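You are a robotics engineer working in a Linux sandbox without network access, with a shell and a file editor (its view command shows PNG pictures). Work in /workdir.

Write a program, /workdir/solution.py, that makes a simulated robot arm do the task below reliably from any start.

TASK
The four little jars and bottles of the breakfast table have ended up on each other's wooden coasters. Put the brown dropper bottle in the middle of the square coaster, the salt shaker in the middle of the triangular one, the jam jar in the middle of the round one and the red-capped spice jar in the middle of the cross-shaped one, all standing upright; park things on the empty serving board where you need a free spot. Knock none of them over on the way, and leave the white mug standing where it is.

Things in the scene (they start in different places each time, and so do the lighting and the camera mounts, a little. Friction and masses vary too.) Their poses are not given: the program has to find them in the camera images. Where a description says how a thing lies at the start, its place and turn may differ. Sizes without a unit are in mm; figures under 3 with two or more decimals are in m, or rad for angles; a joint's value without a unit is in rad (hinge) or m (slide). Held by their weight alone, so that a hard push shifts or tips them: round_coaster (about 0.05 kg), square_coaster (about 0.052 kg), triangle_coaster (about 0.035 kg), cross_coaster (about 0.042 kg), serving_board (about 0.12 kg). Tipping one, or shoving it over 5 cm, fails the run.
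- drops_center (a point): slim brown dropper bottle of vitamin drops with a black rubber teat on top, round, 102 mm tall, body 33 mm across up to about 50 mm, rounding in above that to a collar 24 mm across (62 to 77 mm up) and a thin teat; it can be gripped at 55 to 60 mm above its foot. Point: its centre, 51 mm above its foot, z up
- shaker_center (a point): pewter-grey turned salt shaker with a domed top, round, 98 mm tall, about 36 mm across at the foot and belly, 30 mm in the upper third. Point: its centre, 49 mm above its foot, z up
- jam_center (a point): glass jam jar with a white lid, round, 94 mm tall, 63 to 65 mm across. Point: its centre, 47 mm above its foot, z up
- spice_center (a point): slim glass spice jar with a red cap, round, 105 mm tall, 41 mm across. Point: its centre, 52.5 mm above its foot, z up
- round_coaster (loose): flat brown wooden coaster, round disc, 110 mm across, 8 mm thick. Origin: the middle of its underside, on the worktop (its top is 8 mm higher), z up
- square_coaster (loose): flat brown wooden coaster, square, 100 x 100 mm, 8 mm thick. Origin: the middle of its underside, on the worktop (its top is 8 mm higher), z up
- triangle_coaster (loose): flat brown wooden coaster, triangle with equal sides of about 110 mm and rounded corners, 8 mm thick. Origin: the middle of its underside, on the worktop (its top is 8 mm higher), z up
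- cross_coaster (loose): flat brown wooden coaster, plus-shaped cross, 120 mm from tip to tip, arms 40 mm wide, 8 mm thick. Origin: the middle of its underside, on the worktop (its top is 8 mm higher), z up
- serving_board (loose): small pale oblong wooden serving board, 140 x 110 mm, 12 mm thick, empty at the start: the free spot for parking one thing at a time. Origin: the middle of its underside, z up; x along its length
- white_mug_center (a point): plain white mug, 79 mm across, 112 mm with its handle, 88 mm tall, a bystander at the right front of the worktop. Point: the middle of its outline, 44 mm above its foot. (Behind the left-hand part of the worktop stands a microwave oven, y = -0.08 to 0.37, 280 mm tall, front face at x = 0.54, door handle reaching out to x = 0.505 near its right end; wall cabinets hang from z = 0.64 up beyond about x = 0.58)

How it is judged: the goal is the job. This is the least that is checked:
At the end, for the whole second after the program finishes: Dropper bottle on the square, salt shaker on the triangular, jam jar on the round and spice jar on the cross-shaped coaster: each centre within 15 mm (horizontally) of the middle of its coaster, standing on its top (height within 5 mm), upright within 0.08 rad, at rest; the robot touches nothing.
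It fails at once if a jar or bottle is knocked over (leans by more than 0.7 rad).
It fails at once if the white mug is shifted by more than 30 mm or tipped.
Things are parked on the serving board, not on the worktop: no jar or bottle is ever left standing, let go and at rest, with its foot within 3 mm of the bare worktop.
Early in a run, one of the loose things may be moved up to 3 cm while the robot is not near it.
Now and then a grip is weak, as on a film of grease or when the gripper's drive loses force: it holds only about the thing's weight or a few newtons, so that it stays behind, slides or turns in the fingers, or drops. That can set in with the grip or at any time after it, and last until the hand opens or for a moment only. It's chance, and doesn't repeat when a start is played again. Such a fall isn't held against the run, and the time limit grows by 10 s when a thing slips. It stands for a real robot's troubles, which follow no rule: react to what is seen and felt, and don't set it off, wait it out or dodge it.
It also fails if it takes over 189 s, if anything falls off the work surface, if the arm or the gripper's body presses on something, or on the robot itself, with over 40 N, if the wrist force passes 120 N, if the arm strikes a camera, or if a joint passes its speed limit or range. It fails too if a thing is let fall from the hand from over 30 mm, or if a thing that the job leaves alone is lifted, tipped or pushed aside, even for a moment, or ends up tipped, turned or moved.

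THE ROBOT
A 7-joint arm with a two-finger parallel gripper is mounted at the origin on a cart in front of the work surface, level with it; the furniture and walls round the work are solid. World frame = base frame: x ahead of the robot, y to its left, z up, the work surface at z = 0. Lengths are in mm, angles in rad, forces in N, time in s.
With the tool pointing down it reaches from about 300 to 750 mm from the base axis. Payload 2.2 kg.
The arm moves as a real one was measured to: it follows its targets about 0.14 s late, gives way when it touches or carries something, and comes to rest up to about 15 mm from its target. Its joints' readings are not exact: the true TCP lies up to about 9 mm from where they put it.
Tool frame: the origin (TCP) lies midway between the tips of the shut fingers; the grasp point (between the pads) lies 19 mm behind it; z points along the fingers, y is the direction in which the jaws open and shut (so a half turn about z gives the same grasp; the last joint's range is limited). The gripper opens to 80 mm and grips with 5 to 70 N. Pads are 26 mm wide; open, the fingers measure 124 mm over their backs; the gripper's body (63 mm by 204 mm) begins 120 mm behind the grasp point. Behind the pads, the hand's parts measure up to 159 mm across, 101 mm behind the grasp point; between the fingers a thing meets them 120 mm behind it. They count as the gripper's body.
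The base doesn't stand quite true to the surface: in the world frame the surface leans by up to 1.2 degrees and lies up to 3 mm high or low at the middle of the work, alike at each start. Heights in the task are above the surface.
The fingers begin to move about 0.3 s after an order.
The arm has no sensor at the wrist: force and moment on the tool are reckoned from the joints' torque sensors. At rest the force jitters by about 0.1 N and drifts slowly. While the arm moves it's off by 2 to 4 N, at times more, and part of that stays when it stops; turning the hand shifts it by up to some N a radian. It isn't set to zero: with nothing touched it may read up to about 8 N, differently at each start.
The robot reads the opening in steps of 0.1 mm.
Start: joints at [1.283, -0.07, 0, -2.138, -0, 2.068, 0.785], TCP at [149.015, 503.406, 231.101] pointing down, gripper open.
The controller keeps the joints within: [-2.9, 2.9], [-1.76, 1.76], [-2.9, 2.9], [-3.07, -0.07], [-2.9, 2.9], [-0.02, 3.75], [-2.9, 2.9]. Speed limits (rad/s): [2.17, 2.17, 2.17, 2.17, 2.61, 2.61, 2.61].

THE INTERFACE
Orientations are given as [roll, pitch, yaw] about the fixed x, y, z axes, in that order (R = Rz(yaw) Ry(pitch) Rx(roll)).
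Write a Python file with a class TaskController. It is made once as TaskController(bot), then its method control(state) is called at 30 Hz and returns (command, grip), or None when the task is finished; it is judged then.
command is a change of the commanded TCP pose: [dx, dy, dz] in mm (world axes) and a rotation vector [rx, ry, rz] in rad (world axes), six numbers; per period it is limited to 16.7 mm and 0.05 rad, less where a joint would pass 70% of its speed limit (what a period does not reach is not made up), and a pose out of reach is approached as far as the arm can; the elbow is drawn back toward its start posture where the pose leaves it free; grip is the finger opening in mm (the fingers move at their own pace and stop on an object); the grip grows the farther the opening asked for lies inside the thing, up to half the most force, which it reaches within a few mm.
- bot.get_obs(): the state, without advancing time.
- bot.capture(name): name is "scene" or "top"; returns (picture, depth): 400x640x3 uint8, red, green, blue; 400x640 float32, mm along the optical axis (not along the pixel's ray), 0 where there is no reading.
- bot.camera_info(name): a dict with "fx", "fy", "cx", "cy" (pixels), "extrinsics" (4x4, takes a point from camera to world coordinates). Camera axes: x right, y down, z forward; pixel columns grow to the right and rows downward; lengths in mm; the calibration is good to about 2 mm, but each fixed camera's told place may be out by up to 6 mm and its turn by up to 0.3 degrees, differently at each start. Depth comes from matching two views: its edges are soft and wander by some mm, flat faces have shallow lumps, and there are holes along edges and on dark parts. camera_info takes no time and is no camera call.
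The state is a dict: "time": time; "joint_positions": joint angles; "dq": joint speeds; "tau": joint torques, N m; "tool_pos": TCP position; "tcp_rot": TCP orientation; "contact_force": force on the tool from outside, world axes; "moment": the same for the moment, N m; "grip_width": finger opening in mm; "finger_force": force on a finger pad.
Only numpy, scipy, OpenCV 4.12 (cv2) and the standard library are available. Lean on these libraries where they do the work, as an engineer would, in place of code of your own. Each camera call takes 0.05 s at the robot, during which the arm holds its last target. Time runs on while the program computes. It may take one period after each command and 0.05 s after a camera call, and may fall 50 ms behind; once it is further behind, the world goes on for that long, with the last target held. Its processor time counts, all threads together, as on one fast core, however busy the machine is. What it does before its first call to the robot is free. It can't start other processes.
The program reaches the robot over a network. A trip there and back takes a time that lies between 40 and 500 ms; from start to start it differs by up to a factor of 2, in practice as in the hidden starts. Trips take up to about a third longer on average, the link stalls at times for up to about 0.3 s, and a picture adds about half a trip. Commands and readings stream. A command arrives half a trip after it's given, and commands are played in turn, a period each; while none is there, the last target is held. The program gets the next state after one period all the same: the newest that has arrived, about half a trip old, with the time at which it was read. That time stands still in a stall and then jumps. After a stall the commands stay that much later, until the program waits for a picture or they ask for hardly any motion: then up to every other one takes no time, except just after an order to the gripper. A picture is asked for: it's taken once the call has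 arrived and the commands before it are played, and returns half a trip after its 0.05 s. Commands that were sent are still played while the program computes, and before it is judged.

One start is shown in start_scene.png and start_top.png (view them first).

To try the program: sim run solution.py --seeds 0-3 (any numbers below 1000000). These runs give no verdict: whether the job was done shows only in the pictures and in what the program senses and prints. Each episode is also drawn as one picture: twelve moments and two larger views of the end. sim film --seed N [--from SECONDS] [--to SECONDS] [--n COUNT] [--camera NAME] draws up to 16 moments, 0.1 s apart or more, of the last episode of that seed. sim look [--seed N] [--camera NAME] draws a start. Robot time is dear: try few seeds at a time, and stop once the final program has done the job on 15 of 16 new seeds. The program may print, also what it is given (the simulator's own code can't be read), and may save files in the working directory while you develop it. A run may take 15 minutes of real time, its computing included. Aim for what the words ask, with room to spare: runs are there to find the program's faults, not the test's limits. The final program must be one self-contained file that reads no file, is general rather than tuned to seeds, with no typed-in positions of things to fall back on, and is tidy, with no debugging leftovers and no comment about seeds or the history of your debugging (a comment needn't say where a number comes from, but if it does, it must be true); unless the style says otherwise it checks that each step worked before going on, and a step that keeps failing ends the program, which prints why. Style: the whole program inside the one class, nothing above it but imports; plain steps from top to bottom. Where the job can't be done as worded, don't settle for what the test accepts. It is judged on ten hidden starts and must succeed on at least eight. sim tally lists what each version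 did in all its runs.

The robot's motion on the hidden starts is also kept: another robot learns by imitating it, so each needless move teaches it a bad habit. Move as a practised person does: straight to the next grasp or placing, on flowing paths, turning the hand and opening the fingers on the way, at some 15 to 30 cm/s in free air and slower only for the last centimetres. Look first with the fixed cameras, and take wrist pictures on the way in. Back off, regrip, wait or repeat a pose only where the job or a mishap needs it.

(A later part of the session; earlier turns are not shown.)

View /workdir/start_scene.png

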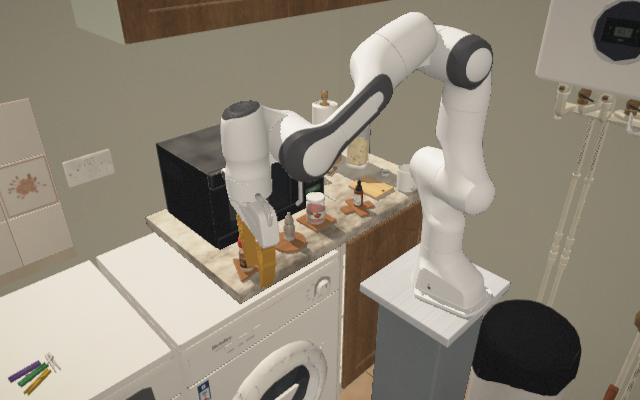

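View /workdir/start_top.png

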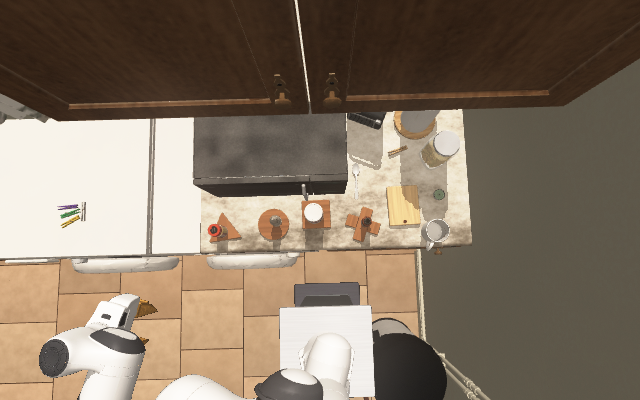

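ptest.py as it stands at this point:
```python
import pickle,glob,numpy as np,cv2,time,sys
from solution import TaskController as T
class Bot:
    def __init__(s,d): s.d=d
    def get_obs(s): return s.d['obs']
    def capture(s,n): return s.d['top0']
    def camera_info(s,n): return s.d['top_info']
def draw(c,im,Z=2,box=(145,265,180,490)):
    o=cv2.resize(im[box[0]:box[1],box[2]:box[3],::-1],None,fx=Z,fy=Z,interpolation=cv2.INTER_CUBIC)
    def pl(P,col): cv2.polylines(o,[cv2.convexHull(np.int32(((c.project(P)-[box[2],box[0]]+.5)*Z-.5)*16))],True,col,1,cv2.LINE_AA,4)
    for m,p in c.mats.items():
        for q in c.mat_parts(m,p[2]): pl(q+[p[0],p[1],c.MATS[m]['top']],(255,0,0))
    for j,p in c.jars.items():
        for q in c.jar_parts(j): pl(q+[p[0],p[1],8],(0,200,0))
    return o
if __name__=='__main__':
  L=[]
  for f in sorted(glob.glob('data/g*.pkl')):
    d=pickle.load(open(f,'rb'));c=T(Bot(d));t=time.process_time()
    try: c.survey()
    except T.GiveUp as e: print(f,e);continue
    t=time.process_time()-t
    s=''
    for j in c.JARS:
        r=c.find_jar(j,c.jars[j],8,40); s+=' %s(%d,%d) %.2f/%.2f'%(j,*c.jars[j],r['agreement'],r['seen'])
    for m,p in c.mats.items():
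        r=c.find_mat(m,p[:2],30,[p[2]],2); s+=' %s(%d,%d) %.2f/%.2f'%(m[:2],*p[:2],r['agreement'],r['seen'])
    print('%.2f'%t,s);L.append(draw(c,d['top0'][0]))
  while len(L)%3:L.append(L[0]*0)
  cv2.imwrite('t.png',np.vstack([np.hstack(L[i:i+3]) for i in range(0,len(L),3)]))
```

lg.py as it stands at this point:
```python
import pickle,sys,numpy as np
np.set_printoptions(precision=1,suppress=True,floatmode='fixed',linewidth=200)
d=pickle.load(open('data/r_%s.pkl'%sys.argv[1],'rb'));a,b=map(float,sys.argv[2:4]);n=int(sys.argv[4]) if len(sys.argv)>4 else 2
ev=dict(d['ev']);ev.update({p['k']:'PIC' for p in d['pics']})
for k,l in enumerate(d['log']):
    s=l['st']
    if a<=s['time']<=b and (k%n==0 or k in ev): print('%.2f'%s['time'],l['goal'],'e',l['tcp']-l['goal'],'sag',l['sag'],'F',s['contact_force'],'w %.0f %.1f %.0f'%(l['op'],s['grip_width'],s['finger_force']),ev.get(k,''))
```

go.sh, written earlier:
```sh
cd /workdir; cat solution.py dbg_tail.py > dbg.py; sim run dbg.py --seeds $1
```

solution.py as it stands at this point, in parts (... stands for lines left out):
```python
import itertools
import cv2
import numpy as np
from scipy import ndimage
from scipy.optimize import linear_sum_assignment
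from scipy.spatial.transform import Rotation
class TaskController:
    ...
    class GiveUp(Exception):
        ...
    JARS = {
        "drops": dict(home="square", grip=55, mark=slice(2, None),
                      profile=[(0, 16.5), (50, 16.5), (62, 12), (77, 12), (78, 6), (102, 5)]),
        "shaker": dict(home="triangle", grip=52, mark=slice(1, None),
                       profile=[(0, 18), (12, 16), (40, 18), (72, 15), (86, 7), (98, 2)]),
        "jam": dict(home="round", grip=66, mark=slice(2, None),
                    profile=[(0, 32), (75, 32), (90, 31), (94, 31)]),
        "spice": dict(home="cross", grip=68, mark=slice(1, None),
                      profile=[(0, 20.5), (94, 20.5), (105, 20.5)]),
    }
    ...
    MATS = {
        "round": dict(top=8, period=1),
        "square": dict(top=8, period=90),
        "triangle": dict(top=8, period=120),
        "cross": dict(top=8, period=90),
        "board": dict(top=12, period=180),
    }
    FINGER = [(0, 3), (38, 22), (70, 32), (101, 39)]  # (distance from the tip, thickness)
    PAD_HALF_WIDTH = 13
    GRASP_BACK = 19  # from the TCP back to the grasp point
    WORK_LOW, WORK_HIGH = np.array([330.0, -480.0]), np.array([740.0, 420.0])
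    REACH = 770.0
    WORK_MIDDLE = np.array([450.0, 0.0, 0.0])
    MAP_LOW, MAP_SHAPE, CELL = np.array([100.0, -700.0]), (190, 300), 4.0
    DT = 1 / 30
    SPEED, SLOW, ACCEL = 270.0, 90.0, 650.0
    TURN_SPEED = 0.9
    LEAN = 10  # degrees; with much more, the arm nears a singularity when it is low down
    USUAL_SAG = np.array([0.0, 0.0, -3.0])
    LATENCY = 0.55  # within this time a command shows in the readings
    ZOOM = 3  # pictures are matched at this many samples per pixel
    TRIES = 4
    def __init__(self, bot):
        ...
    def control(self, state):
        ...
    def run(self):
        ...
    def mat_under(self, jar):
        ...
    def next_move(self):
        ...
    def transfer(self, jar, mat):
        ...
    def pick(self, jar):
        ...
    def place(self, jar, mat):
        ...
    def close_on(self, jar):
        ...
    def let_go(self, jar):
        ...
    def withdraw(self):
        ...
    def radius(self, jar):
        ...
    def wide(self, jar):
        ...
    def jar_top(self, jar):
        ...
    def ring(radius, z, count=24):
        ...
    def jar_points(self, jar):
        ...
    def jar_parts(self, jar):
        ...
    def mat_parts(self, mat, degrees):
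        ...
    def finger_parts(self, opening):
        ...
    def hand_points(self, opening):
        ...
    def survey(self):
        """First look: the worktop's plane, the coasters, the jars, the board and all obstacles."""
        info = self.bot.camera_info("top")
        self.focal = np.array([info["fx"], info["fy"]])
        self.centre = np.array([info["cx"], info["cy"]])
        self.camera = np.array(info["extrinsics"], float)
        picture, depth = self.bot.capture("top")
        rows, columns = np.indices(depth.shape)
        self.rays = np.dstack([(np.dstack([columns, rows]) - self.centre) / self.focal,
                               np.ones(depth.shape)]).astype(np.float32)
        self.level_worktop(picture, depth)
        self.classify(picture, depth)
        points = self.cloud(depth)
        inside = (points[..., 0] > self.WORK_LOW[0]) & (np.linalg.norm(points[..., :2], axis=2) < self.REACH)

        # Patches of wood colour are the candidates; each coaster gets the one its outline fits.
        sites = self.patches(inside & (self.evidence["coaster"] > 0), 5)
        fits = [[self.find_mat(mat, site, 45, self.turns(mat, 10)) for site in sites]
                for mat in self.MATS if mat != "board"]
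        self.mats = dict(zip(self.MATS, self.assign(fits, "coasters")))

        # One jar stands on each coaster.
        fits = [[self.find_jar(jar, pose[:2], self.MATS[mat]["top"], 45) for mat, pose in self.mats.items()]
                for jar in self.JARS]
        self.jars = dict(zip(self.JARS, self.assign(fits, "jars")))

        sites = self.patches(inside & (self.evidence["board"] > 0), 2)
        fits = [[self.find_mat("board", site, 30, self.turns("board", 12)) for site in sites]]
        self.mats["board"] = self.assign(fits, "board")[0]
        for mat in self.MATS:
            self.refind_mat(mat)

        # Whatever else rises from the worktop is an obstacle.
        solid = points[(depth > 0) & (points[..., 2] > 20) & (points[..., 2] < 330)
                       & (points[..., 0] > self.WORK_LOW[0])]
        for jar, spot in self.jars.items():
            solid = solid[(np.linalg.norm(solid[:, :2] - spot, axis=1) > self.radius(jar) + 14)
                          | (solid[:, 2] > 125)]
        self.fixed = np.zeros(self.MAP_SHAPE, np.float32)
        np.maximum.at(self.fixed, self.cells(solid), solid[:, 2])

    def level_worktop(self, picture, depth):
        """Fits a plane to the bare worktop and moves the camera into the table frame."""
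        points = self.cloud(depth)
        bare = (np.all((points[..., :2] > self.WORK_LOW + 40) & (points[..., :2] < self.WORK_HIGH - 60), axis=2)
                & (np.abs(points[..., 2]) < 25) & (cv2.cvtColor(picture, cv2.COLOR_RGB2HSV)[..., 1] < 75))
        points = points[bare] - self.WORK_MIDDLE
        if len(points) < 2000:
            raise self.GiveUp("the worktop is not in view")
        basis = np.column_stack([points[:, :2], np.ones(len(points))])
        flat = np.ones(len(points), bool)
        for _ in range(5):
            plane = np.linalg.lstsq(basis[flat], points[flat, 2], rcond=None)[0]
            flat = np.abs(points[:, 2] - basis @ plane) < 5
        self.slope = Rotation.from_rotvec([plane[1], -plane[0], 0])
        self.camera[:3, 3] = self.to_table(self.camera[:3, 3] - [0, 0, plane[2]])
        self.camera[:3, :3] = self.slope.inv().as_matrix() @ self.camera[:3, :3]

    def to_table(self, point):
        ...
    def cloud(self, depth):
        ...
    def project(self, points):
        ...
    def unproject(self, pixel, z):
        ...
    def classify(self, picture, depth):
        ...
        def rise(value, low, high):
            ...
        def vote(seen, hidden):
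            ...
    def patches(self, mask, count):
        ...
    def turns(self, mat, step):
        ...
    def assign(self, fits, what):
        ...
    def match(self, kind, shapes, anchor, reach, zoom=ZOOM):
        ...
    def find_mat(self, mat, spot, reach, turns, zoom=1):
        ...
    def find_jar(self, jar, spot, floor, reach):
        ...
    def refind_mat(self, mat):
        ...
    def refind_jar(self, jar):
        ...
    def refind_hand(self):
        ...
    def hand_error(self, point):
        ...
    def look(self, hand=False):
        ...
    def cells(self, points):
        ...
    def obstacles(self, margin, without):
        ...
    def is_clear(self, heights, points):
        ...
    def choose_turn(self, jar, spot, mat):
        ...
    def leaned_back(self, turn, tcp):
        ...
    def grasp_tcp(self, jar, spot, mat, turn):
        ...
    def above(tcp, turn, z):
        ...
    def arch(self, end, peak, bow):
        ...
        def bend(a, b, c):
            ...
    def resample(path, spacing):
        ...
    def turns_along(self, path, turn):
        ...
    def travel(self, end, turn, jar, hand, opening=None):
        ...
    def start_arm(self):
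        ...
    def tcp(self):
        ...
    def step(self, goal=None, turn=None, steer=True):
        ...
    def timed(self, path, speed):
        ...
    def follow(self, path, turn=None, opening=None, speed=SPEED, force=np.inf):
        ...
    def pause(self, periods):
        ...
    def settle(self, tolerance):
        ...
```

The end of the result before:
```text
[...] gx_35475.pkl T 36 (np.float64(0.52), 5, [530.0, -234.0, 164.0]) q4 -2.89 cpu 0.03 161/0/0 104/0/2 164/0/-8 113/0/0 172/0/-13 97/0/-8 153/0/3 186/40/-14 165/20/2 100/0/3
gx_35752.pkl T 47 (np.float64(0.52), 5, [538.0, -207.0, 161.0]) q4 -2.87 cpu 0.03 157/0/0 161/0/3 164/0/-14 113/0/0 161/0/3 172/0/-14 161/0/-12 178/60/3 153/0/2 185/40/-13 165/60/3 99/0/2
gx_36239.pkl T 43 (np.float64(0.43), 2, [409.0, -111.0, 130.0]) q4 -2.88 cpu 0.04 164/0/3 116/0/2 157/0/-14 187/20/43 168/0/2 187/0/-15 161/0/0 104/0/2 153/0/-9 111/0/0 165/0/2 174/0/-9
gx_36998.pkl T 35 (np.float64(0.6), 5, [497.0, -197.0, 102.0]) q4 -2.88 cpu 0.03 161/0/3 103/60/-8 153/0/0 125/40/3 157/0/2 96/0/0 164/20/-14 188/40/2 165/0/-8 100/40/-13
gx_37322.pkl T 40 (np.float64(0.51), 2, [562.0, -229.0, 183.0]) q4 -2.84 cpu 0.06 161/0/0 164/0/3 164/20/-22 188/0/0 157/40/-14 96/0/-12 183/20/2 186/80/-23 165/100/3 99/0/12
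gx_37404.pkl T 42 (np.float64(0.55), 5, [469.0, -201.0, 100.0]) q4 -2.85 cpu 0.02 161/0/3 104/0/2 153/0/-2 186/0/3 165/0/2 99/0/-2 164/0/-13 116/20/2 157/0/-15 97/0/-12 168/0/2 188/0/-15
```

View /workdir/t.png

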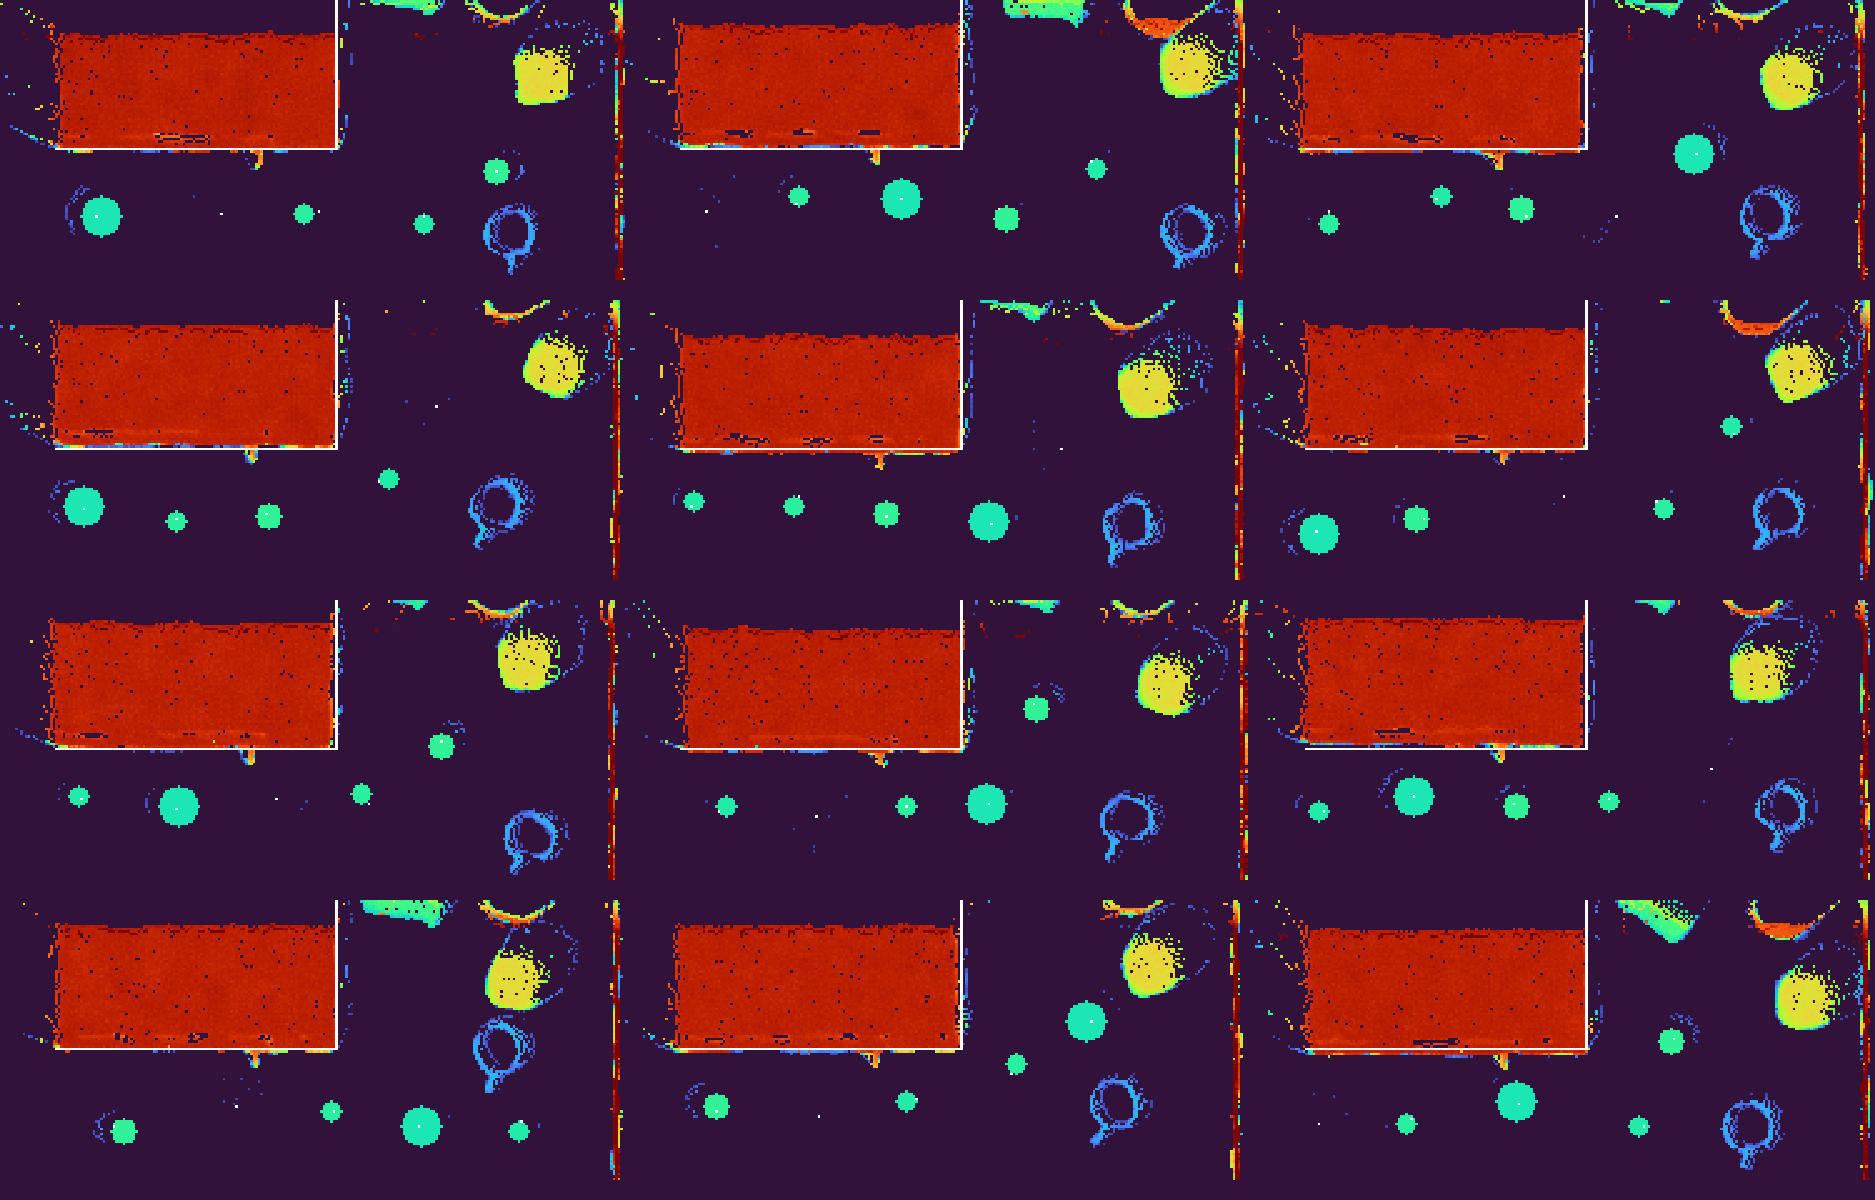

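```bash
cd /workdir; python3 - <<'E'
s=open('solution.py').read()
def between(a,b,new):
    global s
    i=s.index(a);j=s.index(b) if b else len(s);s=s[:i]+new+s[j:]
between('        # Whatever else rises','    def level_worktop(','''        # Whatever else rises from the worktop is an obstacle. Blurred edges are left out, and as
        # thin walls read too low, each obstacle counts as at least as tall as the mug.
        height = np.where(depth > 0, points[..., 2], 0)
        crest = cv2.dilate(height, np.ones((7, 7)))
        solid = points[(height > np.maximum(30, 0.7 * crest)) & (height < 330) & (points[..., 0] > self.WORK_LOW[0])]
        for jar, spot in self.jars.items():
            solid = solid[(np.linalg.norm(solid[:, :2] - spot, axis=1) > self.radius(jar) + 20)
                          | (solid[:, 2] > 125)]
        self.fixed = np.zeros(self.MAP_SHAPE, np.float32)
        np.maximum.at(self.fixed, self.cells(solid), np.maximum(solid[:, 2], self.MUG_HEIGHT))

''')
s=s.replace("    REACH =","    MUG_HEIGHT = 88.0\n    REACH =")
open('solution.py','w').write(s)
E
OMP_NUM_THREADS=1 python3 mock.py | grep -v "All four"; bash go.sh 0-1
```

```text
g0_37460.pkl T 44 (np.float64(0.5), 5, [422.0, -218.0, 71.0]) q4 -2.92 cpu 0.02 161/0/-2 104/0/1 153/0/3 186/0/-3 165/0/1 100/0/3 157/0/-16 161/0/1 164/0/-20 113/0/-16 161/0/1 172/0/-20
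g1_35942.pkl T 36 (np.float64(0.52), 5, [487.0, -230.0, 116.0]) q4 -2.83 cpu 0.02 161/0/2 104/0/3 153/0/0 111/0/2 157/0/-18 112/0/0 164/0/-11 113/0/-17 165/0/3 175/0/-10
g2_37277.pkl T 36 (np.float64(0.45), 5, [525.0, -240.0, 141.0]) q4 -2.91 cpu 0.04 161/0/3 104/60/-9 153/0/-15 185/40/3 157/0/1 171/20/-15 164/0/0 113/0/1 165/0/-9 100/0/0
g3_37305.pkl T 48 (np.float64(0.51), 2, [555.0, -203.0, 175.0]) q4 -2.89 cpu 0.06 161/0/2 179/60/-12 164/40/0 112/0/2 165/60/-12 189/20/0 157/0/-11 101/40/-12 168/80/3 185/20/-10 176/0/-12 172/80/3
g4_37491.pkl T 46 (np.float64(0.56), 5, [523.0, -223.0, 151.0]) q4 -2.86 cpu 0.03 157/0/3 176/40/-14 164/0/0 113/60/3 161/40/-14 157/0/0 161/0/2 179/20/-14 153/0/-9 186/0/2 165/20/-14 100/0/-10
g5_34973.pkl T 44 (np.float64(0.6), 5, [441.0, -198.0, 78.0]) q4 -2.84 cpu 0.03 164/0/2 117/0/-3 161/0/-14 99/40/2 168/0/-3 113/0/-13 157/0/-16 160/0/-3 153/0/4 186/40/-17 161/0/-3 172/0/4
gx_34419.pkl T 37 (np.float64(0.46), 5, [507.0, -201.0, 102.0]) q4 -2.85 cpu 0.03 157/0/3 161/0/0 164/0/-14 188/40/3 161/0/-8 100/20/-14 168/20/2 111/60/-9 161/0/0 96/0/2
gx_34721.pkl T 44 (np.float64(0.56), 5, [538.0, -174.0, 176.0]) q4 -2.88 cpu 0.07 157/0/3 101/0/1 153/0/-8 186/0/3 161/0/1 97/60/-9 161/0/0 104/0/1 179/80/-1 262/40/0 165/0/1 279/60/9
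gx_34729.pkl T 37 (np.float64(0.45), 5, [512.0, -261.0, 151.0]) q4 -2.84 cpu 0.02 157/0/3 175/0/-17 153/0/2 111/0/3 161/0/-8 175/0/2 164/0/0 112/0/-8 161/0/-17 171/0/0
gx_34849.pkl T 42 (np.float64(0.7), 5, [411.0, -328.0, 116.0]) q4 -2.90 cpu 0.02 164/0/3 117/0/1 161/0/-5 114/40/3 168/0/1 113/0/-5 157/0/-25 176/0/1 153/0/-16 111/20/-14 161/0/1 97/60/-16
gx_34910.pkl T 37 (np.float64(0.54), 5, [526.0, -236.0, 156.0]) q4 -2.86 cpu 0.02 164/0/3 117/0/1 157/0/0 186/0/3 153/60/-15 185/20/0 161/0/9 99/20/-15 168/40/1 187/0/0
gx_35027.pkl T 45 (np.float64(0.55), 5, [490.0, -194.0, 116.0]) q4 -2.84 cpu 0.03 161/0/2 104/0/3 153/0/0 111/0/2 165/0/3 174/0/0 157/0/-12 176/0/3 164/40/-12 113/0/-13 161/0/3 172/40/-12
gx_35285.pkl T 42 (np.float64(0.44), 5, [497.0, -191.0, 115.0]) q4 -2.88 cpu 0.02 157/0/3 100/0/2 153/0/0 110/60/3 161/0/2 96/0/0 161/0/-9 178/0/2 164/20/-15 113/0/-9 165/0/2 175/20/-15
gx_35436.pkl T 46 (np.float64(0.59), 2, [469.0, -296.0, 158.0]) q4 -2.84 cpu 0.02 161/0/3 179/0/-21 153/0/-16 185/0/3 165/0/-21 100/20/-15 164/0/-5 191/0/-31 157/0/1 97/0/-5 168/0/-31 188/20/1
gx_35475.pkl T 36 (np.float64(0.52), 5, [530.0, -234.0, 164.0]) q4 -2.89 cpu 0.04 161/0/0 104/0/2 164/0/-8 113/0/0 172/0/-13 97/0/-8 153/0/3 186/40/-14 165/20/2 100/0/3
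gx_35752.pkl T 47 (np.float64(0.52), 5, [538.0, -207.0, 161.0]) q4 -2.87 cpu 0.04 157/0/0 161/0/3 164/0/-14 113/0/0 161/0/3 172/0/-14 161/0/-12 178/60/3 153/0/2 185/40/-13 165/60/3 99/0/2
gx_36239.pkl T 43 (np.float64(0.43), 2, [409.0, -111.0, 130.0]) q4 -2.88 cpu 0.03 164/0/3 116/0/2 157/0/-14 187/20/3 168/0/2 188/0/-15 161/0/0 104/0/2 153/0/-9 111/0/0 165/0/2 174/0/-9
gx_36998.pkl T 35 (np.float64(0.6), 5, [497.0, -197.0, 102.0]) q4 -2.88 cpu 0.03 161/0/3 103/60/-8 153/0/0 110/40/3 157/0/2 96/0/0 164/20/-14 188/40/2 165/0/-8 100/40/-13
gx_37322.pkl T 40 (np.float64(0.51), 2, [562.0, -229.0, 183.0]) q4 -2.84 cpu 0.05 161/0/0 164/0/3 164/20/-22 188/0/0 157/60/-24 96/0/-12 183/20/2 186/80/-23 165/100/3 99/0/2
gx_37404.pkl T 42 (np.float64(0.55), 5, [469.0, -201.0, 100.0]) q4 -2.85 cpu 0.02 161/0/3 104/0/2 153/0/-2 186/0/3 165/0/2 99/0/-2 164/0/-13 116/20/2 157/0/-15 97/0/-12 168/0/2 188/0/-15
seed 0: ran (64.14 s, 0.33 s of it while the program computed)
  peaks (forces smoothed over 0.04 s; joint_speed as a share of its limit): {'wrist_N': 8.96, 'joint_speed': 0.45}
  printed:
    tag 37305
    0.0 MOVE drops [425. 175.] board [ 609. -240.    8.]
    3.7   look he [-1.5  3.3] sag [-3.4  1.7  0.5] {}
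    6.0   closed True 29.391000000000002 35.0 err [-1.8 -1.  10.6]
    9.6   look he None sag [-7.9  4.  -2.5] {}
    10.4   open w 29.391000000000002 tcp [ 613.8 -240.9   47.6] err [-0.6  0.8  2.9]
    11.0   opened err [2.5 0.9 1.6]
    11.0 MOVE spice [430.  26.] cross [429. 178.  84.]
    14.1   look he [-0.5  3.6] sag [-2.9 -5.5  1.3] {'drops': [3.9, 3.8]}
    16.3   closed True 38.279 35.0 err [-1.8  5.4  8.1]
    18.3   look he None sag [-8.1 -5.  -2.5] {}
    19.1   open w 38.279 tcp [436.3 179.   59. ] err [0.7 2.1 6.8]
    19.7   opened err [1.9 1.3 1.7]
    19.7 MOVE drops [ 613. -236.] square [438.  31.  10.]
    23.3   look he None sag [-4.   2.  -2.3] {'spice': [2.7, 0.1]}
    25.7   closed True 29.29 35.0 err [-2.6  0.4 10.8]
    29.0   look he None sag [-8.9 -1.2 -1.3] {}
    29.8   open w 28.078000000000003 tcp [447.5  29.2  53.3] err [ 4.5 -2.1  9.3]
    30.4   opened err [4.  0.1 1.8]
    30.4 MOVE shaker [ 492. -163.] board [ 610. -240.    4.]
    33.0   look he [-0.4  5.7] sag [-5.5  5.6 -1.4] {'drops': [2.7, -1.1]}
    35.4   closed True 27.573 35.0 err [ 0.2 -3.1 10.9]
    37.4   look he None sag [-5.9  3.7 -5.8] {}
    38.2   open w 27.573 tcp [ 610.8 -239.7   51.7] err [-2.   1.1  7.7]
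    38.9   opened err [0.2 0.7 2.8]
    38.9 MOVE jam [447. 323.] round [ 487. -149.    0.]
    43.2   look he [-0.   0.5] sag [-3.1 -5.9 -1.6] {'shaker': [1.1, 3.3]}
    45.7   closed True 60.196 35.0 err [ 0.5 -1.1 14.4]
    49.2   look he None sag [-10.8   4.8  -5.3] {}
    50.0   open w 60.196 tcp [ 492.7 -150.1   55.2] err [ 1.2 -0.6  6. ]
    50.6   opened err [ 2.8 -1.   1.8]
    50.6 MOVE shaker [ 610. -237.] triangle [447. 324.  96.]
    53.0   look he None sag [-6.7  2.9 -2.2] {}
    55.4   closed True 27.472 35.0 err [-1.8  0.2  9.2]
    59.5   look he None sag [-6.8 -5.5 -3.3] {'jam': [3.6, -0.4]}
    60.4   open w 27.472 tcp [452.4 323.7  44.5] err [-0.1 -1.1  4.2]
    61.0   opened err [3.3 0.2 1.6]
    62.6   look he None sag [ 5.1  4.4 -6.1] {}
    All four stand on their coasters.
    62.6 END {'drops': [1.6, -1.6], 'shaker': [-0.0, 0.0], 'jam': [3.1, -0.4], 'spice': [2.1, 0.6]}
seed 1: ran (96.89 s, 0.62 s of it while the program computed)
  peaks (forces smoothed over 0.04 s; joint_speed as a share of its limit): {'wrist_N': 9.82, 'joint_speed': 0.38}
  printed:
    tag 37277
    0.0 MOVE drops [420. 334.] board [ 433. -126.  172.]
    3.6   look he None sag [-2.8 -0.1 -0.6] {}
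    5.9   closed True 29.29 35.0 err [-0.2 -1.6  9. ]
    9.1   look he None sag [-6.5  6.3 -2.1] {}
    9.9   open w 29.29 tcp [ 437.4 -128.1   52. ] err [ 0.3 -1.   5.1]
    10.5   opened err [ 1.7 -1.5  2.8]
    10.5 MOVE jam [ 535. -252.] round [438. 331.   0.]
    12.7   look he None sag [-6.3  4.  -1.7] {}
    14.9   closed True 61.105 35.0 err [-2.3 -0.6  8. ]
    19.0   look he None sag [-9.5 -7.3 -8.9] {'drops': [1.8, 10.3]}
    19.8   open w 61.105 tcp [443.2 331.3  59.2] err [0.4 0.2 4. ]
    20.3   opened err [2.4 0.6 0.3]
    20.3 MOVE shaker [462. 153.] triangle [ 532. -255.    0.]
    22.5   look he None sag [ 1.   5.2 -5.6] {'jam': [-0.2, 10.0]}
    24.8   closed True 31.209 35.0 err [-2.3 -1.6 13.5]
    28.1   look he None sag [-9.6  5.3 -4.1] {}
    28.9   open w 31.209 tcp [ 535.8 -256.3   48.3] err [ 0.6 -0.6  3.3]
    29.5   opened err [ 3.4 -0.7  3.6]
    29.5 MOVE spice [443.  25.] cross [462. 160.  16.]
    32.2   look he None sag [ 1.5 -5.4 -3. ] {'shaker': [7.0, 10.9]}
    34.4   closed True 37.672999999999995 35.0 err [-3.3  5.5 11.6]
    36.2   look he None sag [-8.5 -4.2 -2.7] {}
    37.0   open w 37.672999999999995 tcp [467.1 160.9  64.4] err [1.6 1.2 4.6]
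    37.5   opened err [2.4 1.1 1.5]
    37.5 MOVE jam [438. 341.] round [438. 331.   0.]
    39.8   look he None sag [-4.2 -6.6 -1.8] {'spice': [3.4, 10.7]}
    42.1   closed True 61.004000000000005 35.0 err [ 0.2 -0.5 13.6]
    43.6   look he None sag [-1.5 -4.9 -7.7] {}
    44.4   open w 61.004000000000005 tcp [441.3 330.8  56.7] err [-2.5 -0.4  3.4]
    44.9   opened err [-0.7  0.8  2.4]
    44.9 MOVE spice [465. 170.] cross [462. 160.  16.]
    47.1   look he None sag [ 1.6  4.2 -5.7] {'jam': [-1.6, 10.4]}
    49.3   closed True 37.774 35.0 err [-2.4 -1.1 13.2]
    50.7   look he None sag [-1.2  0.5 -2. ] {}
    51.5   open w 37.774 tcp [463.9 159.7  65.6] err [-1.   0.   4.5]
    52.1   opened err [-0.4  0.6  1.7]
    52.1 MOVE jam [437. 341.] round [438. 331.   0.]
    54.4   look he None sag [-4.3 -6.2 -1.8] {'spice': [-0.9, 9.7]}
    56.6   closed True 60.903 35.0 err [1.1 1.1 8.6]
    58.0   look he None sag [-1.9 -4.8 -7.7] {}
    58.7   open w 60.903 tcp [441.7 330.5  57.1] err [-2.3 -0.7  3.9]
    59.3   opened err [-0.9  0.6  2.3]
    59.3 MOVE spice [462. 169.] cross [462. 160.  16.]
    61.5   look he None sag [ 1.6  4.3 -5.7] {'jam': [-0.2, 11.1]}
    63.7   closed True 37.672999999999995 35.0 err [-2.7 -0.9 13.3]
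    65.2   look he None sag [-1.8  0.  -0.6] {}
    66.0   open w 37.672999999999995 tcp [464.3 160.1  63.5] err [-0.5  0.4  2.5]
    66.5   opened err [0.5 0.9 1.5]
    66.5 MOVE jam [438. 340.] round [438. 331.   0.]
    68.8   look he None sag [-4.3 -6.2 -1.8] {'spice': [0.7, 10.2]}
    71.0   closed True 60.701 35.1 err [1.  1.1 9. ]
    72.4   look he None sag [-1.9 -4.6 -7.7] {}
    73.2   open w 60.701 tcp [442.1 330.4  57.2] err [-2.1 -0.8  3.9]
    73.8   opened err [-0.6  0.8  2.5]
    73.8 MOVE spice [463. 169.] cross [462. 160.  16.]
    76.0   look he None sag [ 1.6  4.2 -5.7] {'jam': [-0.5, 10.0]}
    78.2   closed True 37.672999999999995 35.0 err [-2.7 -0.9 13.6]
    79.6   look he None sag [-1.3  0.3 -1.8] {}
    80.4   open w 37.672999999999995 tcp [464.  159.9  65.1] err [-0.8  0.2  4. ]
    80.9   opened err [-0.2  0.6  1.6]
    80.9 MOVE jam [438. 341.] round [438. 331.   0.]
    83.2   look he None sag [-4.3 -6.2 -1.8] {'spice': [0.2, 9.7]}
    85.4   closed True 60.499 35.0 err [0.7 1.2 9.9]
    86.8   look he None sag [-1.8 -4.8 -6.7] {}
    87.7   open w 60.499 tcp [442.4 331.   56. ] err [-1.7 -0.2  2.8]
    88.2   opened err [-0.   1.2  2.3]
    88.2 MOVE spice [462. 169.] cross [462. 160.  16.]
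    90.4   look he None sag [ 1.7  4.2 -5.7] {'jam': [-0.3, 12.4]}
    92.6   closed True 37.572 35.0 err [-2.6 -1.1 13.2]
    94.0   look he None sag [-1.6  0.  -1. ] {'jam': [-1.5, -1.4]}
    94.8   open w 37.572 tcp [464.5 160.   64.6] err [-0.3  0.3  3.4]
    95.3   opened err [0.5 0.9 1.6]
    Giving up: the jam does not get onto its coaster
    95.3 END {'drops': [3.5, -132.0], 'shaker': [7.5, 10.9], 'jam': [-1.8, 10.9], 'spice': [0.0, 0.0]}
seed 0 drawn, picture: /workdir/pics/film_25_0.png
seed 1 drawn, picture: /workdir/pics/film_25_1.png
2 run
```

```bash
cd /workdir; cat > pf.py <<'E'
import pickle,sys,numpy as np,cv2
from ptest import *
from scipy.spatial.transform import Rotation
L=[]
for tag in sys.argv[1:]:
  d=pickle.load(open('data/r_%s.pkl'%tag,'rb'));P=[p for p in d['pics'] if p['name']=='top']
  c=T(Bot(dict(obs=P[0]['st'],top0=P[0]['pic'],top_info=d['info']['top'])));c.survey()
  for p in [p for p in P[1:] if not p.get('held')][:6]:
    c.classify(*p['pic']);tcp=c.to_table(p['st']['tool_pos']);u,v=c.project(tcp).round().astype(int);box=(v-16,v+20,u-38,u+38)
    R=c.slope.inv()*Rotation.from_euler('xyz',p['st']['tcp_rot']);F=[R.apply(q) for q in c.finger_parts(p['st']['grip_width'])]
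    f=c.match('fingers',[F],tcp,26);print(tag,tcp.round(),R.as_euler('xyz',degrees=True).round()[1:],'ag %.2f seen %.2f'%(f['agreement'],f['seen']),(f['pose']-tcp[:2]).round(1))
    c.mats={};c.jars={};o=draw(c,p['pic'][0],4,box)
    e=np.dstack([cv2.resize(np.uint8((c.evidence['fingers'][box[0]:box[1],box[2]:box[3]]+1)*127),None,fx=4,fy=4,interpolation=cv2.INTER_NEAREST)]*3)
    for q in F:
      for im in(o,e): cv2.polylines(im,[cv2.convexHull(np.int32(((c.project(q+np.r_[f['pose'],tcp[2]])-[box[2],box[0]]+.5)*4-.5)*16))],True,(0,0,255),1,cv2.LINE_AA,4)
    L.append(np.vstack([o,e]))
while len(L)%6:L.append(L[0]*0)
cv2.imwrite('t.png',np.vstack([np.hstack(L[i:i+6]) for i in range(0,len(L),6)]))
E
python3 pf.py 37305 37277; python3 lg.py 37305 13.3 20 2
```

View /workdir/t.png

```text
37305 [409. 177. 138.] [-17.   2.] ag 0.75 seen 0.26 [-1.5  3.3]
37305 [416.  17. 144.] [-17.   1.] ag 0.73 seen 0.31 [-0.5  3.6]
37305 [ 598. -234.  141.] [-10. -13.] ag -0.00 seen 0.00 [6.  0.1]
37305 [ 476. -158.  130.] [-19. -11.] ag 0.79 seen 0.27 [-0.4  5.7]
37305 [436. 315. 130.] [-19.   4.] ag 0.83 seen 0.30 [-0.   0.5]
37305 [ 596. -236.  135.] [ -9. -13.] ag 0.00 seen 0.00 [3.5 3.5]
37277 [404. 334. 137.] [-18.   4.] ag -0.00 seen 0.15 [-15.6  12.9]
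37277 [ 523. -246.  129.] [ -9. -15.] ag 0.00 seen 0.00 [-6.9  1.6]
37277 [449. 157. 133.] [-18.   1.] ag 0.14 seen 0.13 [-12.6  10.4]
37277 [432.  20. 140.] [-18.   1.] ag 0.30 seen 0.14 [-11.1   8.9]
37277 [430. 336. 129.] [-19.   4.] ag -0.03 seen 0.13 [-16.   11.9]
37277 [454. 173. 139.] [-19.   1.] ag -0.18 seen 0.09 [-17.8  11.8]
13.34 [416.3  24.9 142.8] e [  1.6 -25.6  15.9] sag [ 0.2  0.4 -3.0] F [ 5.8 -5.1  0.9] w 73 73.0 0 
13.41 [417.7  25.2 140.9] e [ -2.5 -17.4  15.7] sag [ 1.0  0.4 -3.3] F [ 5.5 -3.9  1.0] w 73 73.0 0 
13.47 [418.5  25.4 139.8] e [ -4.5 -12.2  14.6] sag [ 1.4  0.3 -3.4] F [ 6.3 -5.9 -0.3] w 73 73.0 0 
13.54 [419.0  25.6 139.1] e [-5.8 -8.3 13.0] sag [ 1.5  0.3 -3.5] F [ 8.1 -4.3 -0.3] w 73 73.0 0 
13.61 [419.1  25.6 139.0] e [-6.0 -6.9 11.8] sag [ 1.4  0.3 -3.5] F [ 8.3 -6.9  0.7] w 73 73.0 0 
13.67 [419.1  25.6 139.0] e [-5.8 -6.4 10.7] sag [ 1.4  0.3 -3.5] F [ 8.1 -7.0  0.1] w 73 73.0 0 
13.74 [419.9  25.9 137.9] e [-4.5 -5.8  6.0] sag [-2.9 -5.5  1.3] F [ 9.3 -7.0  0.0] w 73 73.0 0 PIC
14.16 [420.1  25.9 135.4] e [-4.6 -5.8  8.4] sag [-2.9 -5.5  1.3] F [ 6.6 -4.9  1.1] w 73 73.0 0 
14.22 [420.4  25.9 130.3] e [-5.0 -5.8 13.6] sag [-2.9 -5.5  1.3] F [ 6.6 -5.0  1.1] w 73 73.0 0 
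14.29 [421.0  25.9 124.3] e [-5.5 -5.9 19.6] sag [-4.0 -6.8  2.7] F [ 6.5 -4.9  1.1] w 73 73.0 0 
14.36 [422.0  26.0 118.4] e [-5.9 -5.5 25.5] sag [-4.7 -7.8  3.7] F [ 7.1 -5.8  1.4] w 73 73.0 0 
14.43 [423.0  26.0 112.5] e [-5.3 -3.8 30.5] sag [-4.9 -8.2  4.4] F [ 7.1 -7.4  1.4] w 73 73.0 0 
14.49 [424.1  26.0 106.6] e [-5.2 -2.0 33.8] sag [-4.7 -8.1  4.6] F [ 7.9 -6.5  1.5] w 73 73.0 0 
14.56 [425.1  26.0 100.7] e [-5.5 -0.2 35.7] sag [-4.5 -7.6  4.6] F [ 6.3 -7.0 -0.2] w 73 73.0 0 
14.62 [426.1  26.0  94.8] e [-6.1  1.6 36.0] sag [-4.3 -7.0  4.8] F [ 7.7 -6.7  0.6] w 73 73.0 0 
14.69 [427.2  26.0  88.9] e [-7.5  3.3 35.0] sag [-4.6 -6.3  4.8] F [ 7.9 -5.8 -0.1] w 73 73.0 0 
14.75 [428.2  26.0  82.9] e [-9.3  4.8 34.2] sag [-5.3 -5.6  4.7] F [ 7.8 -6.7 -0.7] w 73 73.0 0 
14.82 [429.3  26.0  77.1] e [-11.2   6.6  31.9] sag [-6.3 -4.8  4.6] F [ 7.7 -6.5  0.3] w 73 73.0 0 
14.89 [430.2  26.0  71.6] e [-12.2   7.7  30.8] sag [-7.4 -3.8  4.4] F [ 8.5 -6.2  0.4] w 73 73.0 0 
14.96 [431.0  26.0  67.2] e [-12.3   8.4  29.3] sag [-8.3 -2.8  4.1] F [ 7.0 -5.0  0.2] w 73 73.0 0 
15.02 [431.6  26.0  63.7] e [-11.7   8.4  28.0] sag [-8.9 -1.8  3.9] F [ 8.4 -5.8 -0.1] w 73 73.0 0 
15.09 [432.1  26.0  60.9] e [-10.1   8.0  24.8] sag [-9.2 -0.9  3.8] F [ 7.0 -5.4  1.4] w 73 73.0 0 
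15.15 [432.4  26.0  59.0] e [-8.6  7.5 22.0] sag [-9.4 -0.3  3.7] F [ 6.6 -7.0 -0.6] w 73 73.0 0 
15.22 [432.6  26.0  57.8] e [-6.4  6.8 17.9] sag [-9.4  0.2  3.6] F [ 7.8 -6.6 -0.2] w 73 73.0 0 
15.28 [432.7  26.0  57.3] e [-4.1  6.2 13.3] sag [-9.3  0.7  3.5] F [ 8.7 -7.0 -0.8] w 73 73.0 0 
15.36 [432.7  26.0  57.3] e [-1.8  5.4  8.1] sag [-9.2  1.2  3.4] F [ 7.7 -6.5 -1.4] w 23 73.0 0 close
15.42 [432.7  26.0  57.3] e [-0.3  4.8  4.5] sag [-9.0  1.7  3.4] F [ 7.0 -5.9 -0.8] w 23 73.0 0 
15.49 [432.7  26.0  57.3] e [1.0 3.9 0.7] sag [-8.8  2.1  3.3] F [ 6.7 -6.4 -0.1] w 23 73.0 0 
15.56 [432.7  26.0  57.3] e [ 1.8  3.0 -1.6] sag [-8.6  2.5  3.0] F [ 8.5 -7.5 -1.3] w 23 73.0 0 
15.62 [432.7  26.0  57.3] e [ 2.1  2.0 -3.1] sag [-8.3  2.5  2.5] F [10.0 -6.1 -0.9] w 23 73.0 0 
15.68 [432.7  26.0  57.3] e [ 2.3  1.2 -3.7] sag [-8.0  2.5  1.9] F [10.2 -5.0 -1.3] w 23 73.0 0 
15.76 [432.7  26.0  57.3] e [ 2.5  0.1 -3.7] sag [-7.7  2.3  1.4] F [10.0 -4.7 -1.3] w 23 73.0 0 
15.82 [432.7  26.0  57.3] e [ 2.6 -0.8 -3.7] sag [-7.4  2.1  1.0] F [ 7.7 -5.5 -1.5] w 23 73.0 0 
15.89 [432.7  26.0  57.3] e [ 2.6 -1.6 -3.7] sag [-7.3  2.0  0.9] F [ 7.2 -4.7 -1.0] w 23 71.8 0 
15.96 [432.7  26.0  57.3] e [ 2.7 -2.4 -3.7] sag [-7.3  2.0  0.9] F [ 7.7 -4.1 -0.9] w 23 66.9 0 
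16.02 [432.7  26.0  57.3] e [ 2.7 -3.0 -3.7] sag [-7.3  2.0  0.9] F [ 7.9 -4.8 -0.8] w 23 60.6 0 
16.09 [432.7  26.0  57.3] e [ 2.7 -3.4 -3.7] sag [-7.3  2.0  0.9] F [ 7.7 -4.2 -1.0] w 23 53.9 0 
16.16 [432.7  26.0  57.3] e [ 2.8 -3.4 -3.7] sag [-7.3  2.0  0.9] F [ 7.2 -3.5 -0.6] w 23 47.4 1 
16.23 [432.7  26.0  57.3] e [ 2.8 -3.1 -3.6] sag [-7.3  2.0  0.9] F [ 7.7 -4.2 -0.2] w 23 40.7 0 
16.29 [432.7  26.0  57.3] e [ 2.8 -3.0 -3.6] sag [-7.3  2.0  0.9] F [ 7.1 -4.9 -0.2] w 23 38.3 35 
16.32 [432.7  26.0  58.4] e [ 2.9 -3.0 -4.7] sag [-6.9  1.6  0.5] F [ 6.8 -4.9 -0.2] w 23 38.3 35 follow
16.36 [432.7  26.0  59.2] e [ 2.9 -3.0 -5.5] sag [-6.7  1.3  0.1] F [ 6.8 -4.9 -0.3] w 23 38.3 35 
16.40 [432.7  26.0  63.3] e [ 2.9 -3.0 -9.6] sag [-6.1  0.8 -0.5] F [ 6.8 -5.0 -0.7] w 23 38.3 35 
16.49 [432.7  26.1  70.5] e [  2.9  -3.1 -16.8] sag [-5.8  0.4 -1.0] F [ 7.4 -4.8 -1.4] w 23 38.3 35 
16.56 [432.8  27.4  79.7] e [  2.9  -4.4 -25.9] sag [-5.4  0.0 -1.4] F [ 7.6 -4.8 -1.4] w 23 38.3 35 
16.62 [432.8  31.4  87.9] e [  2.8  -8.4 -34.1] sag [-5.2 -0.2 -1.7] F [ 7.4 -4.8 -1.5] w 23 38.3 35 
16.69 [433.0  38.6  94.5] e [  2.7 -15.5 -40.7] sag [-5.0 -0.4 -1.9] F [ 7.1 -4.9 -1.7] w 23 38.3 35 
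16.75 [433.2  49.5  99.8] e [  2.5 -26.2 -46.0] sag [-4.9 -0.5 -2.0] F [ 7.0 -4.8 -2.1] w 23 38.3 35 
16.82 [433.5  64.1 103.7] e [  2.3 -40.2 -49.2] sag [-4.7 -0.4 -2.1] F [ 8.2 -5.6 -3.2] w 23 38.3 35 
16.89 [433.8  81.4 105.9] e [  2.1 -56.9 -49.0] sag [-4.3 -0.4 -2.2] F [ 9.0 -7.7 -2.9] w 23 38.3 35 
16.96 [434.1  99.3 106.6] e [  2.4 -73.8 -44.6] sag [-3.8 -0.4 -2.2] F [ 6.5 -8.6 -4.0] w 23 38.3 35 
17.02 [434.5 116.9 106.3] e [  3.0 -89.4 -38.0] sag [-3.5 -0.3 -2.3] F [ 7.3 -6.5 -2.2] w 23 38.3 35 
17.09 [434.8 132.5 105.3] e [  4.2 -99.7 -27.5] sag [-3.1 -0.3 -2.4] F [ 8.1 -7.5 -1.8] w 23 38.3 35 
17.16 [435.0 145.1 103.5] e [   4.9 -104.0  -17.6] sag [-2.8 -0.3 -2.4] F [ 8.0 -8.7 -2.9] w 23 38.3 35 
17.23 [435.2 155.0 101.2] e [   5.2 -101.4   -8.4] sag [-2.5 -0.2 -2.5] F [ 8.2 -9.6 -1.3] w 23 38.3 35 
17.29 [435.3 162.5  98.5] e [  4.8 -92.8  -0.7] sag [-2.3 -0.2 -2.5] F [ 8.2 -7.2 -2.1] w 23 38.3 35 
17.35 [435.4 168.1  95.5] e [  4.0 -82.1   5.2] sag [-2.1 -0.2 -2.6] F [ 9.1 -6.9 -0.3] w 23 38.3 35 
17.42 [435.5 171.9  92.3] e [  2.2 -66.9  10.7] sag [-1.9 -0.2 -2.6] F [ 7.7 -5.6 -2.5] w 23 38.3 35 
17.49 [435.5 174.4  89.3] e [ -0.5 -49.8  15.7] sag [-1.7 -0.2 -2.7] F [ 8.5 -6.8 -2.9] w 23 38.3 35 
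17.56 [435.6 175.7  86.5] e [ -2.5 -36.6  19.3] sag [-1.5 -0.1 -2.7] F [ 6.7 -5.4 -3.7] w 23 38.3 35 
17.62 [435.6 176.3  84.2] e [ -4.3 -26.2  21.1] sag [-2.6 -0.1 -2.1] F [ 6.6 -5.2 -2.6] w 23 38.3 35 
17.69 [435.6 176.7  82.8] e [ -5.7 -18.8  20.7] sag [-3.7  0.0 -1.5] F [ 7.0 -3.6 -0.9] w 23 38.3 35 
17.76 [435.6 176.9  81.9] e [ -6.7 -13.9  18.8] sag [-4.8  0.1 -1.2] F [ 6.9 -4.3 -1.4] w 23 38.3 35 
17.82 [435.6 176.9  81.7] e [ -6.8 -10.7  15.8] sag [-5.7  0.1 -1.3] F [ 7.1 -4.7 -1.1] w 23 38.3 35 
17.86 [435.6 176.9  80.7] e [-2.4 -5.1 -0.1] sag [-8.1 -5.0 -2.5] F [ 7.7 -5.2 -2.7] w 23 38.3 35 PIC
18.30 [435.6 176.9  79.8] e [-2.0 -5.1  0.5] sag [-8.0 -5.0 -2.5] F [ 8.5 -7.2 -2.4] w 23 38.3 35 
18.37 [435.6 176.9  76.5] e [-1.4 -4.9  3.9] sag [-7.9 -5.0 -2.5] F [ 7.4 -8.2 -2.4] w 23 38.3 35 
18.43 [435.6 176.9  72.3] e [-1.1 -4.8  8.3] sag [-8.2 -6.1 -2.6] F [ 7.5 -8.1 -1.4] w 23 38.3 35 
18.50 [435.6 176.9  68.1] e [-0.9 -4.5 12.7] sag [-8.4 -6.9 -2.5] F [ 7.7 -8.1 -1.3] w 23 38.3 35 
18.57 [435.6 176.9  63.9] e [-0.3 -3.7 17.2] sag [-8.4 -7.3 -2.4] F [ 8.4 -6.9 -1.2] w 23 38.3 35 
18.63 [435.6 176.9  60.1] e [ 0.3 -2.2 21.1] sag [-8.3 -7.4 -2.3] F [ 7.4 -5.9 -2.7] w 23 38.3 35 
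18.70 [435.6 176.9  57.0] e [ 0.7 -0.7 23.1] sag [-8.1 -7.1 -2.3] F [ 7.3 -6.6 -2.3] w 23 38.3 35 
18.77 [435.6 176.9  54.6] e [ 1.0  0.5 23.1] sag [-7.8 -6.5 -2.3] F [ 8.2 -5.3 -2.1] w 23 38.3 35 
18.83 [435.6 176.9  53.2] e [ 1.0  1.4 21.0] sag [-7.7 -6.1 -2.2] F [ 7.8 -5.8 -1.6] w 23 38.3 35 
18.89 [435.6 176.9  52.4] e [ 1.0  2.0 18.0] sag [-7.6 -5.7 -2.2] F [10.0 -7.8 -1.1] w 23 38.3 35 
18.97 [435.6 176.9  52.2] e [ 0.9  2.3 13.1] sag [-7.6 -5.6 -2.1] F [ 8.7 -6.6 -1.5] w 23 38.3 35 
19.02 [435.6 176.9  52.2] e [0.8 2.3 9.2] sag [-7.6 -5.6 -2.1] F [ 9.2 -6.2 -1.6] w 23 38.3 35 
19.07 [435.6 176.9  52.2] e [0.7 2.1 6.8] sag [-7.6 -5.6 -2.1] F [ 8.3 -6.9 -1.9] w 73 38.3 35 open
19.09 [435.6 176.9  52.2] e [0.6 1.9 5.4] sag [-7.6 -5.6 -2.1] F [ 9.2 -6.1 -1.8] w 73 38.3 35 
19.17 [435.6 176.9  52.2] e [0.5 1.4 2.2] sag [-7.6 -5.6 -2.1] F [ 7.6 -4.4 -2.2] w 73 38.3 35 
19.23 [435.6 176.9  52.2] e [1.5 1.3 1.8] sag [-7.6 -5.6 -2.1] F [ 8.4 -4.3 -1.4] w 73 38.3 35 
19.29 [435.6 176.9  52.2] e [1.9 1.1 1.9] sag [-7.6 -5.6 -2.1] F [ 8.0 -4.8 -2.4] w 73 38.3 35 
19.37 [435.6 176.9  52.2] e [1.8 1.0 1.8] sag [-7.6 -5.6 -2.1] F [ 7.0 -5.7 -3.1] w 73 38.3 35 
19.43 [435.6 176.9  52.2] e [1.7 1.1 1.6] sag [-7.6 -5.6 -2.1] F [ 7.4 -5.6 -1.7] w 73 38.3 35 
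19.50 [435.6 176.9  52.2] e [1.7 1.1 1.6] sag [-7.6 -5.6 -2.1] F [ 7.8 -5.4 -2.0] w 73 38.3 35 
19.57 [435.6 176.9  52.2] e [1.7 1.1 1.6] sag [-7.6 -5.6 -2.1] F [ 8.0 -5.1 -1.6] w 73 38.5 26 
19.63 [435.6 176.9  52.2] e [1.7 1.2 1.6] sag [-7.6 -5.6 -2.1] F [ 8.1 -4.8 -1.0] w 73 42.4 0 
19.67 [435.6 176.9  53.4] e [1.9 1.3 0.6] sag [-7.3 -5.4 -1.9] F [ 7.8 -4.6 -0.6] w 73 45.2 0 follow
19.70 [435.6 176.9  54.2] e [ 2.0  1.4 -0.2] sag [-7.1 -5.3 -1.8] F [ 7.8 -5.3 -0.3] w 73 48.4 0 
19.77 [435.6 176.9  58.3] e [ 2.2  1.5 -4.1] sag [-6.7 -5.0 -1.7] F [ 7.9 -5.1 -0.4] w 73 54.8 0 
19.83 [435.6 176.9  65.5] e [  2.3   1.6 -11.2] sag [-6.3 -4.7 -1.5] F [ 7.9 -5.4 -0.6] w 73 61.4 0 
19.90 [435.6 176.9  75.6] e [  2.4   1.7 -21.3] sag [-6.0 -4.5 -1.4] F [ 7.8 -5.3 -0.5] w 73 68.1 0 
19.97 [435.6 176.9  88.6] e [  2.4   1.7 -34.2] sag [-5.8 -4.3 -1.3] F [ 7.6 -5.3 -0.4] w 73 71.8 0
```

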